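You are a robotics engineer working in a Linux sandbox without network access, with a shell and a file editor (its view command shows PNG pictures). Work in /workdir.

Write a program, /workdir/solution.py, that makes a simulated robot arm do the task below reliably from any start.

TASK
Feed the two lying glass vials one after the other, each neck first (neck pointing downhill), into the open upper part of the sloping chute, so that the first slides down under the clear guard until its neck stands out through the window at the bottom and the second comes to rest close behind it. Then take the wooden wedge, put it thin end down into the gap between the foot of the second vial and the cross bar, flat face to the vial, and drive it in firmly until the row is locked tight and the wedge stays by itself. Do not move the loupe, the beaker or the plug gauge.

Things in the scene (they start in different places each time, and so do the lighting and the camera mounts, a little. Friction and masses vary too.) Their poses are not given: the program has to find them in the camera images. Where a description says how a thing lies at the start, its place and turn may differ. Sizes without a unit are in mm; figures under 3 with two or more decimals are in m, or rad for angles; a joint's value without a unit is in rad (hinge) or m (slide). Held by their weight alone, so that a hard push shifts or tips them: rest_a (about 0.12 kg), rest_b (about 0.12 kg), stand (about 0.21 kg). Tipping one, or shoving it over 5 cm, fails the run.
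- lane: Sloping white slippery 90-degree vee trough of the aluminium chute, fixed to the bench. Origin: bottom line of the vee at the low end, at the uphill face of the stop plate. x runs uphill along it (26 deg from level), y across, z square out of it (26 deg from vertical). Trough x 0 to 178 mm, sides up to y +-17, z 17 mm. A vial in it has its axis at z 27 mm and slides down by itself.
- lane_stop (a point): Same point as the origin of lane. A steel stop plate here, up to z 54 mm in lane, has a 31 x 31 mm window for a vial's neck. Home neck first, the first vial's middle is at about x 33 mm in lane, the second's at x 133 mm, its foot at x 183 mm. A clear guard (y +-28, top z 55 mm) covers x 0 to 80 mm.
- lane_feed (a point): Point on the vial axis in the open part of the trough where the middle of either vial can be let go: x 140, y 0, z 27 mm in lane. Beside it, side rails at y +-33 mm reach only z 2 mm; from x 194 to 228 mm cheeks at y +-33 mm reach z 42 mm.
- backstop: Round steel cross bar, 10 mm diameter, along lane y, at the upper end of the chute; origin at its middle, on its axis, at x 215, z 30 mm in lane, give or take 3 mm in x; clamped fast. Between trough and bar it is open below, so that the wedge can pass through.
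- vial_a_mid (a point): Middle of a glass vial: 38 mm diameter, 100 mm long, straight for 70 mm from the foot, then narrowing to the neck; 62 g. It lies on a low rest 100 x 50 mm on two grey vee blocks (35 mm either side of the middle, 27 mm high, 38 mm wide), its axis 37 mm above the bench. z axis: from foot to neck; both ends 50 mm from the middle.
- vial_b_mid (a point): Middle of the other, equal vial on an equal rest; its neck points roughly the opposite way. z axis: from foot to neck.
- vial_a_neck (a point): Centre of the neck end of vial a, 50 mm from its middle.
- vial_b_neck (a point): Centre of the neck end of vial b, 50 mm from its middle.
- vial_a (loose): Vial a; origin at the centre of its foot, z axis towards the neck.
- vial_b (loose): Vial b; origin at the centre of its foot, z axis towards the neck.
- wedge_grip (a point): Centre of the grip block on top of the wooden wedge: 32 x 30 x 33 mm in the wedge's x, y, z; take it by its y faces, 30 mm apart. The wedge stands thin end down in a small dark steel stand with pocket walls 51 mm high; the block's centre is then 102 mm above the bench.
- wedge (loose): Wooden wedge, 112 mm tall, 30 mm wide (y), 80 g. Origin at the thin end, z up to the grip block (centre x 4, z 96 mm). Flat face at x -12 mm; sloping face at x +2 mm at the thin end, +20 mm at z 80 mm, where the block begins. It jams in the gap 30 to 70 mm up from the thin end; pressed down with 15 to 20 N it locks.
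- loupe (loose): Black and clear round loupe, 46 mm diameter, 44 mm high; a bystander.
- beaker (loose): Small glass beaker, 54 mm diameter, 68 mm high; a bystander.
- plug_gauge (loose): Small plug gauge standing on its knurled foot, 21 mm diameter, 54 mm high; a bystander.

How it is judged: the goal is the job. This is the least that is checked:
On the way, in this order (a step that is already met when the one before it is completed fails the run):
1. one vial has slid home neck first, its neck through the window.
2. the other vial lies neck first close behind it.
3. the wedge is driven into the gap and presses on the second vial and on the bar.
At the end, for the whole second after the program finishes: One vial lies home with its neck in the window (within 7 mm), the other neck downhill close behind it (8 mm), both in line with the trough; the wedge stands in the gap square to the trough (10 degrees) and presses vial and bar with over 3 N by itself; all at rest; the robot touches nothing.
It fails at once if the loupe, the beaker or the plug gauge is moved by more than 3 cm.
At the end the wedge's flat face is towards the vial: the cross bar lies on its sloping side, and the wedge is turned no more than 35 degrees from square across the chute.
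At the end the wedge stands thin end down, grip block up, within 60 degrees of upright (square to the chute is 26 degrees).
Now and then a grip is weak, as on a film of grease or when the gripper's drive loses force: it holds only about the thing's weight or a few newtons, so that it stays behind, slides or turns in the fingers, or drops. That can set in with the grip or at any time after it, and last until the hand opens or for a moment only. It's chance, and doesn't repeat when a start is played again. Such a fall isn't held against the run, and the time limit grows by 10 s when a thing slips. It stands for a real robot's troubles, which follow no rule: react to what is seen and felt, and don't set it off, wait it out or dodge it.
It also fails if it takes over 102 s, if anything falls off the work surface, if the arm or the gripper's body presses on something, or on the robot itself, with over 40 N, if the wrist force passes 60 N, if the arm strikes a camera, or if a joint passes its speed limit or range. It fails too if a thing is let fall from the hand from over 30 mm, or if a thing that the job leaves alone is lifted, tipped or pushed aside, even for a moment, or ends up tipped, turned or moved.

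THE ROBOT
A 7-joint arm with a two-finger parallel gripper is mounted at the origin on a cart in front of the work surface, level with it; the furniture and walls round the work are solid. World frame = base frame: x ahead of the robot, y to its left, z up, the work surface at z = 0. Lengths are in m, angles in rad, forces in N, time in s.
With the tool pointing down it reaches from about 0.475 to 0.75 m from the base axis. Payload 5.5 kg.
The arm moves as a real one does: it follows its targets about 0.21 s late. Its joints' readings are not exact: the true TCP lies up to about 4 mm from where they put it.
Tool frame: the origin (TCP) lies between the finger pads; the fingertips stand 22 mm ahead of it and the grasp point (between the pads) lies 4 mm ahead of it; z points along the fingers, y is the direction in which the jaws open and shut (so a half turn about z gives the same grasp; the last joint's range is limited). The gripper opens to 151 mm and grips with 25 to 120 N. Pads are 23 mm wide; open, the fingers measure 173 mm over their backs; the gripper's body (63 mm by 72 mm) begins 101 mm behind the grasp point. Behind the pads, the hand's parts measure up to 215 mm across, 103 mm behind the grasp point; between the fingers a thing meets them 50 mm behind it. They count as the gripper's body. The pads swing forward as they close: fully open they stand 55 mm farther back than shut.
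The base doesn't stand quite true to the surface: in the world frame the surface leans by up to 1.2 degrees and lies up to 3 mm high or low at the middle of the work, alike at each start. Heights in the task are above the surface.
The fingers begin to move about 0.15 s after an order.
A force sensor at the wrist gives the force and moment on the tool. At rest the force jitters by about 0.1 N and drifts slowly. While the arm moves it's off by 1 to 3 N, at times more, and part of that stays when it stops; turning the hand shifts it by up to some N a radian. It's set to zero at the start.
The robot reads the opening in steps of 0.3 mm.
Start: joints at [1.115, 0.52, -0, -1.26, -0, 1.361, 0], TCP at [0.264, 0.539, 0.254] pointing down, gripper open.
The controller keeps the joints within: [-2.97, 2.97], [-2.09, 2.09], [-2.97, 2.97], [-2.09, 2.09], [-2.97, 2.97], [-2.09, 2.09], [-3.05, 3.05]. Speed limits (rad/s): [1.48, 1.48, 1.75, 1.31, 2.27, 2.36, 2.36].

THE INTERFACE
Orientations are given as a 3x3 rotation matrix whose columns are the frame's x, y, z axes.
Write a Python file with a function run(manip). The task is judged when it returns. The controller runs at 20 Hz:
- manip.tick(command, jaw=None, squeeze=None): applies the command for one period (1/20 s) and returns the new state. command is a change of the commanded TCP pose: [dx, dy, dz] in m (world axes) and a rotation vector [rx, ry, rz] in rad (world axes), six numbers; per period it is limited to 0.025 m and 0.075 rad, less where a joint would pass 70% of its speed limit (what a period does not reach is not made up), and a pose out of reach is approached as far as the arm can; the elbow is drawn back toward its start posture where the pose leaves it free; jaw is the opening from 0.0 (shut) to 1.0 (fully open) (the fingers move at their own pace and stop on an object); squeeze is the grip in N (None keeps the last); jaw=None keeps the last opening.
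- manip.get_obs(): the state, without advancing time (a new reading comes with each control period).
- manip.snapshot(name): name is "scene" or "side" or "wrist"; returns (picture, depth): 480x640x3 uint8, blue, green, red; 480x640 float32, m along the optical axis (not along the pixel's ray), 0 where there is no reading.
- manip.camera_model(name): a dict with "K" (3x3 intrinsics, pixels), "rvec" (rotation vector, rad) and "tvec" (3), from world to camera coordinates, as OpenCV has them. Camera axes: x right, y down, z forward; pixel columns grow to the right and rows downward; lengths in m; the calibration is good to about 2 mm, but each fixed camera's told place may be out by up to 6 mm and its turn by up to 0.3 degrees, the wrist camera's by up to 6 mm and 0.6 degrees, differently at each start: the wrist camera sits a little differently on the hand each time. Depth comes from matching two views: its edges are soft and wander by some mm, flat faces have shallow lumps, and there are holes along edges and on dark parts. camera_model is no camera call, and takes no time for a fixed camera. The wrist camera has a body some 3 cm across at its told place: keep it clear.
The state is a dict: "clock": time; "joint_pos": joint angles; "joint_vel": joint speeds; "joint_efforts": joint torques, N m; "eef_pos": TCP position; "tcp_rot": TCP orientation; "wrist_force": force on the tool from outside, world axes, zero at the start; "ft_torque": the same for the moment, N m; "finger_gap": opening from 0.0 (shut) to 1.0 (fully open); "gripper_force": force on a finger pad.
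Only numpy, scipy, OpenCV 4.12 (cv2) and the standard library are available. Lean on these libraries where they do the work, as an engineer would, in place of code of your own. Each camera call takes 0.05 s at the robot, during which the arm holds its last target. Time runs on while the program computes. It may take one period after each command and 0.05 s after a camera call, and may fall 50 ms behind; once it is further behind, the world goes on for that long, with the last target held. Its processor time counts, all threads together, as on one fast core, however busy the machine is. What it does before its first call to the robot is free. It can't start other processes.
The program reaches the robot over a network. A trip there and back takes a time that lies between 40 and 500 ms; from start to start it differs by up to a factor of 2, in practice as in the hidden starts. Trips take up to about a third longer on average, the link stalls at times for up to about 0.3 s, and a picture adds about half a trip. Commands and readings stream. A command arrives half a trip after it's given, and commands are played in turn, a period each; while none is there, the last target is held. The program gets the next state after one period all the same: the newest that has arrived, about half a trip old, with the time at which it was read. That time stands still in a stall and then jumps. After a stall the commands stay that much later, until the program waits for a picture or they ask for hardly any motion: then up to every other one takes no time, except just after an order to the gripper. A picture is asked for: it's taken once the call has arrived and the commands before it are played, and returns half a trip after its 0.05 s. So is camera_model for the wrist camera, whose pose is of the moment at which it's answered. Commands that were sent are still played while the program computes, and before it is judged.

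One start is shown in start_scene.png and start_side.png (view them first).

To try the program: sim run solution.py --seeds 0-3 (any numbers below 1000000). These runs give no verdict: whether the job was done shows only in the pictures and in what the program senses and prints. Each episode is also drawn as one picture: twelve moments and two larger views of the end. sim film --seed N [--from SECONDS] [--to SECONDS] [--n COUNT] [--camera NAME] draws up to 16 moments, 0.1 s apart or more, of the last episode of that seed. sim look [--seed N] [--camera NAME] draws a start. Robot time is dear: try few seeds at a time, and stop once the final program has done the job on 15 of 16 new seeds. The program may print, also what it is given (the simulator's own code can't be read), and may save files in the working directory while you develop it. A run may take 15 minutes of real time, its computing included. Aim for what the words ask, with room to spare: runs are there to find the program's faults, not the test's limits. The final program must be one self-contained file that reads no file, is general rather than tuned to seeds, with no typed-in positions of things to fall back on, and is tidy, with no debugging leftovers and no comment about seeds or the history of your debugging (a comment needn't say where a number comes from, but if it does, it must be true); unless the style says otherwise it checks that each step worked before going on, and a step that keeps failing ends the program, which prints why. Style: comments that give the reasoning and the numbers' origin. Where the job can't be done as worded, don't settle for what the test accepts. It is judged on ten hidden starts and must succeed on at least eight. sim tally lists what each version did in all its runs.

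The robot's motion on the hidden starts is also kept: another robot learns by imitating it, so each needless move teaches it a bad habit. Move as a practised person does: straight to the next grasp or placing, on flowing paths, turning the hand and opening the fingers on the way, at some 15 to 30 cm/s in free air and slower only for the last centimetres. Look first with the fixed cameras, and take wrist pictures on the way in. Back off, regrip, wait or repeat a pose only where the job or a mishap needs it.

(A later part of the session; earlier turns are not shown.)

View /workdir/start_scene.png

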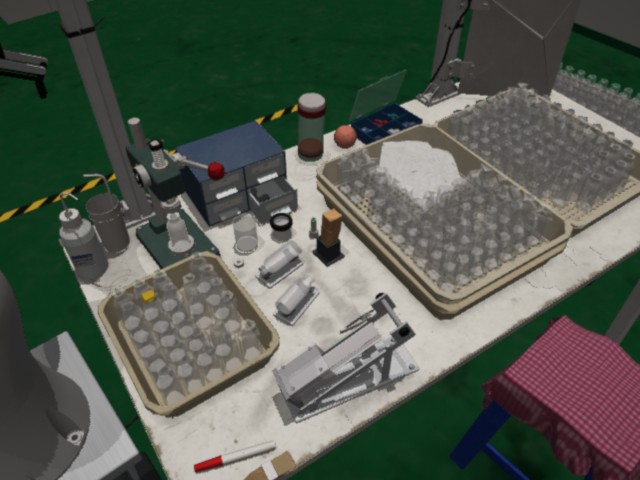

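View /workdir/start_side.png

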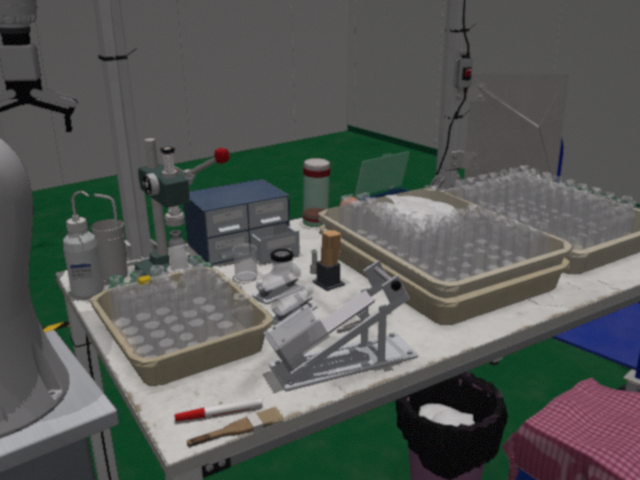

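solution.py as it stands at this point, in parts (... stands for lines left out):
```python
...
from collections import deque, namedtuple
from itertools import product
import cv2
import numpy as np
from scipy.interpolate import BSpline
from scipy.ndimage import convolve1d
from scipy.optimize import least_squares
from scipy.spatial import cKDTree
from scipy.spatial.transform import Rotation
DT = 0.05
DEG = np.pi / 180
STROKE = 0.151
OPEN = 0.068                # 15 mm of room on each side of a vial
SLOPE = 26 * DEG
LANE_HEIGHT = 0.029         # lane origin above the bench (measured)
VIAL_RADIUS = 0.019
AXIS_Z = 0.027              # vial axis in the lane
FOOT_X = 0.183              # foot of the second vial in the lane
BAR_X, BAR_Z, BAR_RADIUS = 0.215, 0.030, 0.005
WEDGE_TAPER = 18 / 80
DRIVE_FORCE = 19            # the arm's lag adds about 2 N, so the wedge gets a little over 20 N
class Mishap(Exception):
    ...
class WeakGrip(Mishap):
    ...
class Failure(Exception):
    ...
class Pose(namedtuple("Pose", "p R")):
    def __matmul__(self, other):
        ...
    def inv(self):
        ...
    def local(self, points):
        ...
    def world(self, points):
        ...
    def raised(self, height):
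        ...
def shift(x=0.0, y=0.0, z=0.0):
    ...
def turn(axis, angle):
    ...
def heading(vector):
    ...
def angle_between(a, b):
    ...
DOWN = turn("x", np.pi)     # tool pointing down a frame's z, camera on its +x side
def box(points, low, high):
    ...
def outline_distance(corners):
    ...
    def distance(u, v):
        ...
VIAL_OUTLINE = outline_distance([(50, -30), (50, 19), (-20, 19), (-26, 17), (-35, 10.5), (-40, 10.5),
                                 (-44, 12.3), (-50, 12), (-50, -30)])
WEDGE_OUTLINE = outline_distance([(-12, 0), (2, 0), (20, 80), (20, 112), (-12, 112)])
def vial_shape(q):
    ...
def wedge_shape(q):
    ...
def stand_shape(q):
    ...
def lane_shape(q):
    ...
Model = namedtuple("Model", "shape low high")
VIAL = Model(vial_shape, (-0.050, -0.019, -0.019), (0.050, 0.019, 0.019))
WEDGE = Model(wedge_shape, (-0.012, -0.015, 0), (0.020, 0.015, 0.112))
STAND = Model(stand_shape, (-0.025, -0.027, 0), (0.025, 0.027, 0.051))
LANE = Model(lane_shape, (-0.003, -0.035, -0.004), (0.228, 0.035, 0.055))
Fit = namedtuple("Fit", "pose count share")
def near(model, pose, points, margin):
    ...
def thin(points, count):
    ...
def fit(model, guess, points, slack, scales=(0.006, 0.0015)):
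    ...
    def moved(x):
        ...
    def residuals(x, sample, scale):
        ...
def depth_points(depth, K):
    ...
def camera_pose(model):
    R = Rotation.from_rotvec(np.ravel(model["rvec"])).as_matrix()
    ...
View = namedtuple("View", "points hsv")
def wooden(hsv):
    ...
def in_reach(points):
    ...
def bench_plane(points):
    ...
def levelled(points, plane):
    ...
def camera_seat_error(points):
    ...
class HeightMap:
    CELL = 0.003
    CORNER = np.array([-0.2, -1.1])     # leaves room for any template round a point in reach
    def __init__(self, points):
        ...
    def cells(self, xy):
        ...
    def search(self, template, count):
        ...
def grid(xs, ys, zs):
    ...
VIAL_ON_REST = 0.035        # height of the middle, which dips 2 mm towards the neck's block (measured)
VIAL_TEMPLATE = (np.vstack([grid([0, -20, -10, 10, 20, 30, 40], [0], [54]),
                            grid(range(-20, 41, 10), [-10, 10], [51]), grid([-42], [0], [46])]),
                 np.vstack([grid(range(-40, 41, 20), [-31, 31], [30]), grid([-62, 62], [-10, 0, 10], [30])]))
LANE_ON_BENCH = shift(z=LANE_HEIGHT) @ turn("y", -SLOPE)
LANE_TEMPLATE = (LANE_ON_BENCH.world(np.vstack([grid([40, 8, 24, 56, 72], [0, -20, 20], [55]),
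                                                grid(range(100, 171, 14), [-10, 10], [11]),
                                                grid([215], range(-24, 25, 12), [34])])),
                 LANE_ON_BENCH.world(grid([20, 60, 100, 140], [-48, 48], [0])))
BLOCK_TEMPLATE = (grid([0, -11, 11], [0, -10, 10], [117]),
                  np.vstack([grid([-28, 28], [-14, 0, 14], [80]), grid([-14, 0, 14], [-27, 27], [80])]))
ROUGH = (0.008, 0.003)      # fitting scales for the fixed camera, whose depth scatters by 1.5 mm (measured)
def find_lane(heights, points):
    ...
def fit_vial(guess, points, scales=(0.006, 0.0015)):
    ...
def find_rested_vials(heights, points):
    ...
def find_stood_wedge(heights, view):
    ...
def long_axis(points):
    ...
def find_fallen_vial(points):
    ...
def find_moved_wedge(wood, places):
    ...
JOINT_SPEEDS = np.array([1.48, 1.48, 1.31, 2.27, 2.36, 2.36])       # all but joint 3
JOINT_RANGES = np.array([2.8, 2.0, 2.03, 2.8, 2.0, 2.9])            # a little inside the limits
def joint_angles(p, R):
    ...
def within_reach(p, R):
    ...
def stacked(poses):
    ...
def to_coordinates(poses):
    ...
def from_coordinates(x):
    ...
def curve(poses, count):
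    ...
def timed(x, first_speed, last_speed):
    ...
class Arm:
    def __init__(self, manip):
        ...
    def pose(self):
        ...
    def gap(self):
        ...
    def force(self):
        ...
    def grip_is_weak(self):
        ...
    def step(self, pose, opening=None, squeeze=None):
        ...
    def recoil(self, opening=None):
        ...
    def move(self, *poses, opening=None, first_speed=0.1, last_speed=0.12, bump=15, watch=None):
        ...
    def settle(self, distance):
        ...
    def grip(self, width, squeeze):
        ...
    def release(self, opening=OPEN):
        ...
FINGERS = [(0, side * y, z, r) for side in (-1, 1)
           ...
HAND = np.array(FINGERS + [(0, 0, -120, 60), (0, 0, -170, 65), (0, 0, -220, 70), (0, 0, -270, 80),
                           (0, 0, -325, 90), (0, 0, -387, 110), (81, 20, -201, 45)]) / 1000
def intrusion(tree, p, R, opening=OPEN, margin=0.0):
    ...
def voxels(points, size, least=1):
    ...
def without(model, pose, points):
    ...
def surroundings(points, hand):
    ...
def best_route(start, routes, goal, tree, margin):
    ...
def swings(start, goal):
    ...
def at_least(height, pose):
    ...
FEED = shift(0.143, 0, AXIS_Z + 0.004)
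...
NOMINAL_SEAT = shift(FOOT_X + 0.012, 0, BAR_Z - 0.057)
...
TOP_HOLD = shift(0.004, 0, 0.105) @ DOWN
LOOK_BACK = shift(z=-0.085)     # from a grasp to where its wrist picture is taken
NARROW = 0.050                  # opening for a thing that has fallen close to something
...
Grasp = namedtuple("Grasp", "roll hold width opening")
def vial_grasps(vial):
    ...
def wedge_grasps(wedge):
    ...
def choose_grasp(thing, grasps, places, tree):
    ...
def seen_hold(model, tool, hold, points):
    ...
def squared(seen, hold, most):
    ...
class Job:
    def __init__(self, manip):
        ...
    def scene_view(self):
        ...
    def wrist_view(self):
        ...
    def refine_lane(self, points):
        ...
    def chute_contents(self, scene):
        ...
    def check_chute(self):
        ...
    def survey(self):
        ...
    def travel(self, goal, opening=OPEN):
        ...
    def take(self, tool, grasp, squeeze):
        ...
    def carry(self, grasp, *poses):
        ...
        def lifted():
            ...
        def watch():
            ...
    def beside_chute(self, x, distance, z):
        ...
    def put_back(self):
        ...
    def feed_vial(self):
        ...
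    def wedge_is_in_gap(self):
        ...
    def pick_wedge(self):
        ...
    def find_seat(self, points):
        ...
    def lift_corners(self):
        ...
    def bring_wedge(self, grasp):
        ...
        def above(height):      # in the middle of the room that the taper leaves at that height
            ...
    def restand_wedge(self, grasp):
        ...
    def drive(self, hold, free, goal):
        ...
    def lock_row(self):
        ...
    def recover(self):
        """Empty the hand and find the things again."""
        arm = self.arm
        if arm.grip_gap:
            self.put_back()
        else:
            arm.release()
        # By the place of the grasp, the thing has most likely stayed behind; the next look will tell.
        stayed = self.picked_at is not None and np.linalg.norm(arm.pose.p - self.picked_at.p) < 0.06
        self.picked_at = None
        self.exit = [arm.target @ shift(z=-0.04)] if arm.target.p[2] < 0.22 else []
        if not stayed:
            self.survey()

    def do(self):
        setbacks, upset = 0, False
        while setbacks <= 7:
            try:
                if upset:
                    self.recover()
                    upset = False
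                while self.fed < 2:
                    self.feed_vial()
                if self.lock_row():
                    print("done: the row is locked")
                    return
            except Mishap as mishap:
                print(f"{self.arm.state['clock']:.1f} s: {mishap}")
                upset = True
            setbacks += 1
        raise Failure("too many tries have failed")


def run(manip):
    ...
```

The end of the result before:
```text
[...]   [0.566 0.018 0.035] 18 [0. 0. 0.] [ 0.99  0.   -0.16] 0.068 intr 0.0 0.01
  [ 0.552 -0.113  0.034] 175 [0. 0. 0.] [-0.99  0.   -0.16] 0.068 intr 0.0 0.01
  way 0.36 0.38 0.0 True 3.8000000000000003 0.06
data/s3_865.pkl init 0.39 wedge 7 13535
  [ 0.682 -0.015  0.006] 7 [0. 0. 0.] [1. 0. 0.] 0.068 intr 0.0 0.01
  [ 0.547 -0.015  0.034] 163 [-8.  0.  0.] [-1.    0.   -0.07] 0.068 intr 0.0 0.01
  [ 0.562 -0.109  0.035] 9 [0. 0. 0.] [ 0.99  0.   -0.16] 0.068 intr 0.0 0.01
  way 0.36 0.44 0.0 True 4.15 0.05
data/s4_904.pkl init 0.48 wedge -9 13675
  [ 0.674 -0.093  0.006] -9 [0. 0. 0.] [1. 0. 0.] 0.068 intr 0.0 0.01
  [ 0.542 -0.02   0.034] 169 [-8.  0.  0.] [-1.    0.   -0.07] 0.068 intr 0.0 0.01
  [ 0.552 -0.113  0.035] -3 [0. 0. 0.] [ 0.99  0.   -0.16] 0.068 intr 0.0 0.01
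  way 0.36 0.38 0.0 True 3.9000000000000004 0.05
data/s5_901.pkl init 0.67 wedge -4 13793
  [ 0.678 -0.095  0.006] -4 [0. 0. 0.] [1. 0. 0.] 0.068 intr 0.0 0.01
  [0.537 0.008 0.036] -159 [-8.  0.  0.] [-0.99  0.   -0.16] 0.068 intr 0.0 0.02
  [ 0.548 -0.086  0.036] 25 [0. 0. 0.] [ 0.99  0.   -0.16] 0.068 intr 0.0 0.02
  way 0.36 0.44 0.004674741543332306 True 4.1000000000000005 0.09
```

```bash
cd /workdir; python3 - <<'E'
s=open('solution.py').read()
a=s.index("        # By the place of the grasp");b=s.index("    def do(self)")
s=s[:a]+'''        lifted = np.inf if self.picked_at is None else np.linalg.norm(arm.pose.p - self.picked_at.p)
        self.picked_at = None
        # By the place of the grasp, the thing has most likely stayed behind; the next look will tell.
        if lifted < 0.06:
            self.exit = [arm.target @ shift(z=-0.04)] if lifted < 0.02 else []
        else:
            self.exit = [arm.target @ shift(z=-0.04)] if arm.target.p[2] < 0.22 else []
            self.survey()

'''+s[b:]
open('solution.py','w').write(s)
E
python3 mkdev.py; time sim run dev.py --seeds 4-7
```

```text
seed 4: ran (40.17 s, 1.26 s of it while the program computed)
  peaks (forces smoothed over 0.04 s; joint_speed as a share of its limit): {'wrist_N': 21.57, 'joint_speed': 0.62}
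  printed:
    0.00 feed_vial
       grasp roll 0.0 z [-0.16 -0.   -0.99] x [ 0.99  0.   -0.16] 0.068 intr 0.000
       seat err [ 1.9 -0.   5.8]
       5.13 fit vial_ 3285 1.0 [550.4 -89.6  34.1] d [ 1.4 -4.7 -1.1] [ 0.  -3.1  0.1]
       5.13 fit vial_ 2358 0.72 [550.8 -89.1  34.6] d [-1.9  4.4 -0.6] [ 0.  11.5  0.2]
    6.60 grip
       gap 36.0 force 40.3
       9.00 fit vial_ 5529 1.0 [ 502.  -237.1  165.7] d [-0.2  0.2 -0.5] [-0.  -0.2  0.1]
       9.00 fit lane_ 4412 0.92 [ 415.7 -259.7   27.3] d [ 5.5 -3.4 -2.4] [ 0.2 -0.4  0.8]
    10.42 release
    10.72 feed_vial
       grasp roll -8.0 z [-0.16  0.   -0.99] x [-0.99  0.    0.16] 0.068 intr 0.000
       12.57 fit vial_ 3464 1.0 [541.7   4.6  32.5] d [-3.8  4.3 -3.9] [ 0.  -0.3  1. ]
       12.57 fit vial_ 2954 0.92 [524.3  -2.3  33.1] d [-14.9  -4.5  -3.7] [-0.   1.   0.9]
    12.57 chute_contents
        (1, True)
    14.06 grip
       gap 35.6 force 41.7
       18.36 fit vial_ 5746 1.0 [ 505.7 -241.   167.2] d [ 0.4 -0.3  0.2] [0.  0.3 0.4]
       18.36 fit lane_ 10415 0.97 [ 419.  -260.3   27.2] d [ 2.9  0.3 -1.5] [-0.2 -0.5 -0.4]
    19.79 release
    20.09 pick_wedge
       grasp roll 0.0 z [ 0. -0. -1.] x [1. 0. 0.] 0.068 intr 0.000
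    23.59 chute_contents
       23.59 fit vial_ 967 1.0 [136.7   0.4  27.1] d [3.7 0.4 0.1] [ 0.  -0.6  0.2]
       23.59 fit vial_ 914 0.97 [135.1  -0.2  26.9] d [-2.1  0.2 -0.1] [ 0.  10.  -4.3]
        (2, True)
       23.59 fit wedge 998 0.99 [ 681.9 -101.8    4.2] d [ 2.2 -5.1 -1.7] [ 0.7  0.7 -9.2]
    25.08 grip
    27.1 s: the fingers closed to 37 mm
    27.13 release
    27.43 pick_wedge
       grasp roll 0.0 z [ 0. -0. -1.] x [1. 0. 0.] 0.068 intr 0.000
    28.38 chute_contents
       28.38 fit vial_ 954 1.0 [135.7   1.6  28. ] d [2.7 1.6 1. ] [-0.  -0.1 -0.9]
       28.38 fit vial_ 887 0.95 [136.    1.   27.7] d [-3.  -1.   0.7] [ 0.  8. -6.]
        (2, True)
       28.38 fit wedge 1045 0.99 [ 681.  -102.3    5.6] d [-1.  -0.1  1.3] [  0.3   0.1 -10.3]
    29.82 grip
       gap 31.9 force 55.5
    30.38 bring_wedge
       33.02 fit wedge 1868 1.0 [ 558.2 -249.6  163.5] d [-1.6  1.1 -1.3] [-0.3  1.4 -0.3]
       33.02 fit lane_ 547 0.33 [ 421.2 -259.3   27.5] d [ 1.8  1.6 -0.6] [ 0.1  0.  -0.3]
       33.02 fit vial_ 969 1.0 [130.5  -0.2  27.3] d [-2.5 -0.2  0.3] [-0.  -0.1 -0.1]
    34.34 drive
       36.89 driven True [-4.5  0.6 19.4] depth [-5.2  0.4 -7.8] seat [192.5  -0.2 -29.5]
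    36.89 release
       38.54 fit wedge 1122 1.0 [ 600.  -308.7   78. ] d [2.2 1.9 2.7] [ 0.4 -0.  -0.5]
    done: the row is locked
    tag -0.52067
seed 5: ran (32.6 s, 1.05 s of it while the program computed)
  peaks (forces smoothed over 0.04 s; joint_speed as a share of its limit): {'wrist_N': 22.67, 'joint_speed': 0.62}
  printed:
    0.00 feed_vial
       grasp roll 0.0 z [-0.16 -0.   -0.99] x [ 0.99  0.   -0.16] 0.068 intr 0.000
       seat err [5.4 1.6 3.9]
       4.61 fit vial_ 3285 1.0 [ 553.7 -115.5   33.7] d [-0.8 -1.9 -1.1] [-0.  -0.9 -2. ]
       4.61 fit vial_ 2336 0.71 [ 554.7 -115.6   34.3] d [-0.3  1.9 -0.6] [ 0.   9.6 -2.6]
    6.00 grip
       gap 36.0 force 40.3
       8.31 fit vial_ 5621 1.0 [ 539.4 -233.4  167.1] d [-0.6  0.1  0.1] [-0.   0.1 -0.1]
       8.31 fit lane_ 4133 0.92 [ 451.4 -258.    28.9] d [ 1.4 -2.3  1. ] [-0.2 -0.3  0.1]
    9.79 release
    10.13 feed_vial
       grasp roll -8.0 z [-0.07  0.   -1.  ] x [-1.    0.    0.07] 0.068 intr 0.000
       11.89 fit vial_ 3539 1.0 [542.2 -20.   33.8] d [ 0.8 -1.  -0.9] [-0.   0.  -2.7]
       11.89 fit vial_ 2533 0.72 [537.  -18.9  34.2] d [-6.1  0.9 -0.6] [-0.   4.8  2.5]
    11.89 chute_contents
        (1, True)
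    13.41 grip
       gap 35.6 force 41.4
       17.26 fit vial_ 5903 1.0 [ 539.  -235.9  168.9] d [-0.6 -0.2  0. ] [ 0.  -0.2 -0. ]
       17.26 fit lane_ 11796 0.97 [ 453.1 -257.2   28.4] d [ 1.2  1.1 -1.1] [-0.1 -0.3 -0.6]
    18.76 release
    19.10 pick_wedge
       grasp roll 0.0 z [ 0. -0. -1.] x [1. 0. 0.] 0.068 intr 0.000
    22.21 chute_contents
       22.21 fit vial_ 877 1.0 [136.6   1.1  26.6] d [ 3.6  1.1 -0.4] [ 0.   0.8 -0.1]
       22.21 fit vial_ 819 0.93 [132.9   1.3  27. ] d [ 0.1 -1.3 -0. ] [ 0.   7.4 -6.2]
        (2, True)
       22.21 fit wedge 1113 1.0 [673.7 -93.9   5.3] d [-1.4  0.2 -0.8] [ 0.   1.  -0.3]
    23.67 grip
       gap 27.8 force 59.5
    24.26 bring_wedge
       26.76 fit wedge 1859 1.0 [ 593.8 -243.3  167.5] d [ 1.9 -0.5 -0.3] [-0.5 -0.8 -0. ]
       26.76 fit lane_ 591 0.35 [ 454.5 -253.4   29.1] d [0.7 4.  0.4] [-0.1  0.  -0.7]
       26.76 fit vial_ 963 0.99 [132.8  -1.9  26.8] d [-0.2 -1.9 -0.2] [-0.  -0.1  0. ]
    28.09 drive
       29.68 driven True [-3.   0.8 20.2] depth [-2.7  0.2 -9.8] seat [194.8  -1.9 -15. ]
    29.68 release
       30.95 fit wedge 1131 1.0 [ 632.4 -299.2   93.1] d [ 1.4 -0.7  2.7] [ 0.3 -1.7  0.5]
    done: the row is locked
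    tag -0.51213
seed 6: stopped at 28.97 s: the force at the wrist passed 60 N (28.97 s, 1.1 s of it while the program computed)
  peaks (forces smoothed over 0.04 s; joint_speed as a share of its limit): {'wrist_N': 71.82, 'joint_speed': 0.61}
  printed:
    0.00 feed_vial
       grasp roll 0.0 z [-0.16  0.   -0.99] x [-0.99  0.    0.16] 0.068 intr 0.000
       seat err [ 0.8  1.8 -3.4]
       4.62 fit vial_ 3753 1.0 [ 555.8 -137.    33.3] d [ 3.5  2.7 -1.5] [-0.   0.1  3.9]
       4.62 fit vial_ 2636 0.7 [ 555.5 -137.3   33.7] d [-3.9 -3.  -1.1] [-0.   7.7  3.2]
    6.08 grip
       gap 35.6 force 39.5
       10.22 fit vial_ 6444 1.0 [ 516.6 -227.4  167.6] d [-0.4 -0.3 -0.4] [0.  0.2 0. ]
       10.22 fit lane_ 12024 0.98 [ 428.4 -258.1   27.2] d [ 0.8 -6.1 -2.2] [-0.  -0.7 -0.2]
    11.72 release
    12.03 feed_vial
       grasp roll 0.0 z [-0.16 -0.   -0.99] x [ 0.99  0.   -0.16] 0.068 intr 0.000
       14.83 fit vial_ 3429 1.0 [536.5 -10.9  32.2] d [ 2.2 -2.3 -2. ] [-0.   1.3  0.4]
       14.83 fit vial_ 2404 0.7 [537.6 -11.9  32.7] d [-3.7  2.5 -1.6] [-0.   7.4  0.4]
    14.83 chute_contents
        (1, True)
    16.45 grip
       gap 36.0 force 40.6
       19.00 fit vial_ 6225 1.0 [ 515.9 -233.5  167.4] d [ 0.1  0.3 -0.4] [-0.   0.  -0.3]
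       19.00 fit lane_ 4150 0.94 [ 428.2 -256.3   27.3] d [-0.4  1.7  0.3] [-0.2  0.2  0.4]
    20.53 release
    20.99 pick_wedge
       grasp roll 0.0 z [ 0. -0. -1.] x [1. 0. 0.] 0.068 intr 0.000
    23.03 chute_contents
       23.03 fit vial_ 912 1.0 [134.9   0.2  27.1] d [1.9 0.2 0.1] [ 0.  -0.7  0.5]
       23.03 fit vial_ 849 0.93 [132.5   0.2  27.1] d [ 0.5 -0.2  0.1] [ 0.   9.2 -4.7]
        (2, True)
       23.03 fit wedge 1112 0.99 [668.5 -69.1   3.8] d [-7.1 -0.5 -2.4] [ 0.7 -1.1  5.6]
    24.68 grip
       gap 29.9 force 59.5
    25.29 bring_wedge
       27.85 fit wedge 2228 0.97 [ 568.4 -235.5  164.8] d [ 0.9  0.3 -0.4] [ 0.4 -0.5  0.3]
       27.85 fit lane_ 625 0.32 [ 427.7 -257.    27.2] d [-0.4 -0.8  0. ] [ 0.2 -0.   0. ]
       27.85 fit vial_ 1195 1.0 [133.4  -0.2  27.4] d [ 0.4 -0.2  0.4] [ 0.   0.1 -0. ]
seed 7: ran (35.2 s, 1.33 s of it while the program computed)
  peaks (forces smoothed over 0.04 s; joint_speed as a share of its limit): {'wrist_N': 25.67, 'joint_speed': 0.62}
  printed:
    0.00 feed_vial
       grasp roll 0.0 z [-0.16  0.   -0.99] x [-0.99  0.    0.16] 0.068 intr 0.000
       seat err [ 0.7 -1.6 -0.3]
       4.78 fit vial_ 3616 1.0 [ 553.1 -130.2   32.5] d [ 0.8  6.1 -2. ] [ 0.   1.4 -1.8]
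       4.78 fit vial_ 2542 0.7 [ 553.5 -129.9   33.1] d [-0.4 -6.  -1.3] [ 0.   7.7 -1.4]
    6.27 grip
       gap 35.6 force 39.8
       10.52 fit vial_ 6079 1.0 [ 522.1 -230.7  168.2] d [-0.6 -0.1  0. ] [-0.  -0.1  0.2]
       10.52 fit lane_ 10867 0.99 [ 437.3 -255.2   28.5] d [ 4.9 -4.3 -2.5] [-0.1 -0.1 -0.2]
    12.22 release
    12.81 feed_vial
       grasp roll 0.0 z [-0.16 -0.   -0.99] x [ 0.99  0.   -0.16] 0.068 intr 0.000
       16.41 fit vial_ 3310 1.0 [566.   -8.3  32.6] d [-3.4 -2.6 -2.3] [-0.  -1.  -0.6]
       16.41 fit vial_ 2498 0.79 [578.7  -5.1  33.5] d [-9.7  2.6 -1.9] [ 0.   2.  -0.4]
    16.41 chute_contents
        (1, True)
    18.31 grip
       gap 36.0 force 40.3
       20.90 fit vial_ 5804 1.0 [ 527.2 -236.7  168.2] d [ 0.3  0.  -0.4] [-0.  -0.1  0.4]
       20.90 fit lane_ 4069 0.93 [ 438.1 -256.5   28.9] d [ 1.2 -1.1 -0. ] [-0.2 -0.2  1. ]
    22.38 release
    22.73 pick_wedge
       grasp roll 0.0 z [ 0. -0. -1.] x [1. 0. 0.] 0.068 intr 0.000
    24.48 chute_contents
       24.48 fit vial_ 851 1.0 [134.8   0.8  26.4] d [ 1.8  0.8 -0.6] [-0.  -0.  -1.5]
       24.48 fit vial_ 803 0.94 [135.9   1.   27. ] d [-2.9 -1.   0. ] [ 0.   7.8 -5.9]
        (2, True)
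       24.48 fit wedge 1141 1.0 [ 667.2 -123.7    4. ] d [-1.3 -2.  -2.1] [-0.2  0.7  4.8]
    26.14 grip
       gap 27.8 force 59.6
    26.78 bring_wedge
       29.34 fit wedge 1965 1.0 [ 578.6 -242.2  166.2] d [ 0.5 -0.5  0.2] [-0.5  0.2 -0.1]
       29.34 fit lane_ 576 0.32 [ 438.2 -256.4   29.3] d [0.2 0.2 0.3] [-0.   0.  -0.1]
       29.34 fit vial_ 1102 1.0 [130.9  -0.8  26.8] d [-2.1 -0.8 -0.2] [-0. -0. -0.]
    30.72 drive
       32.27 driven True [-4.1  1.1 20.5] depth [-2.6  0.2 -8.9] seat [192.9  -0.8 -20.7]
    32.27 release
       33.52 fit wedge 1268 1.0 [ 618.7 -297.7   85.4] d [1.4 0.4 2.3] [-0.6 -1.2 -0.4]
    done: the row is locked
    tag -0.51482
seed 4 drawn, picture: /workdir/pics/film_18_4.png
seed 5 drawn, picture: /workdir/pics/film_18_5.png
seed 6 drawn, picture: /workdir/pics/film_18_6.png
seed 7 drawn, picture: /workdir/pics/film_18_7.png
4 run

real	2m19.596s
user	0m0.031s
sys	0m0.009s
```

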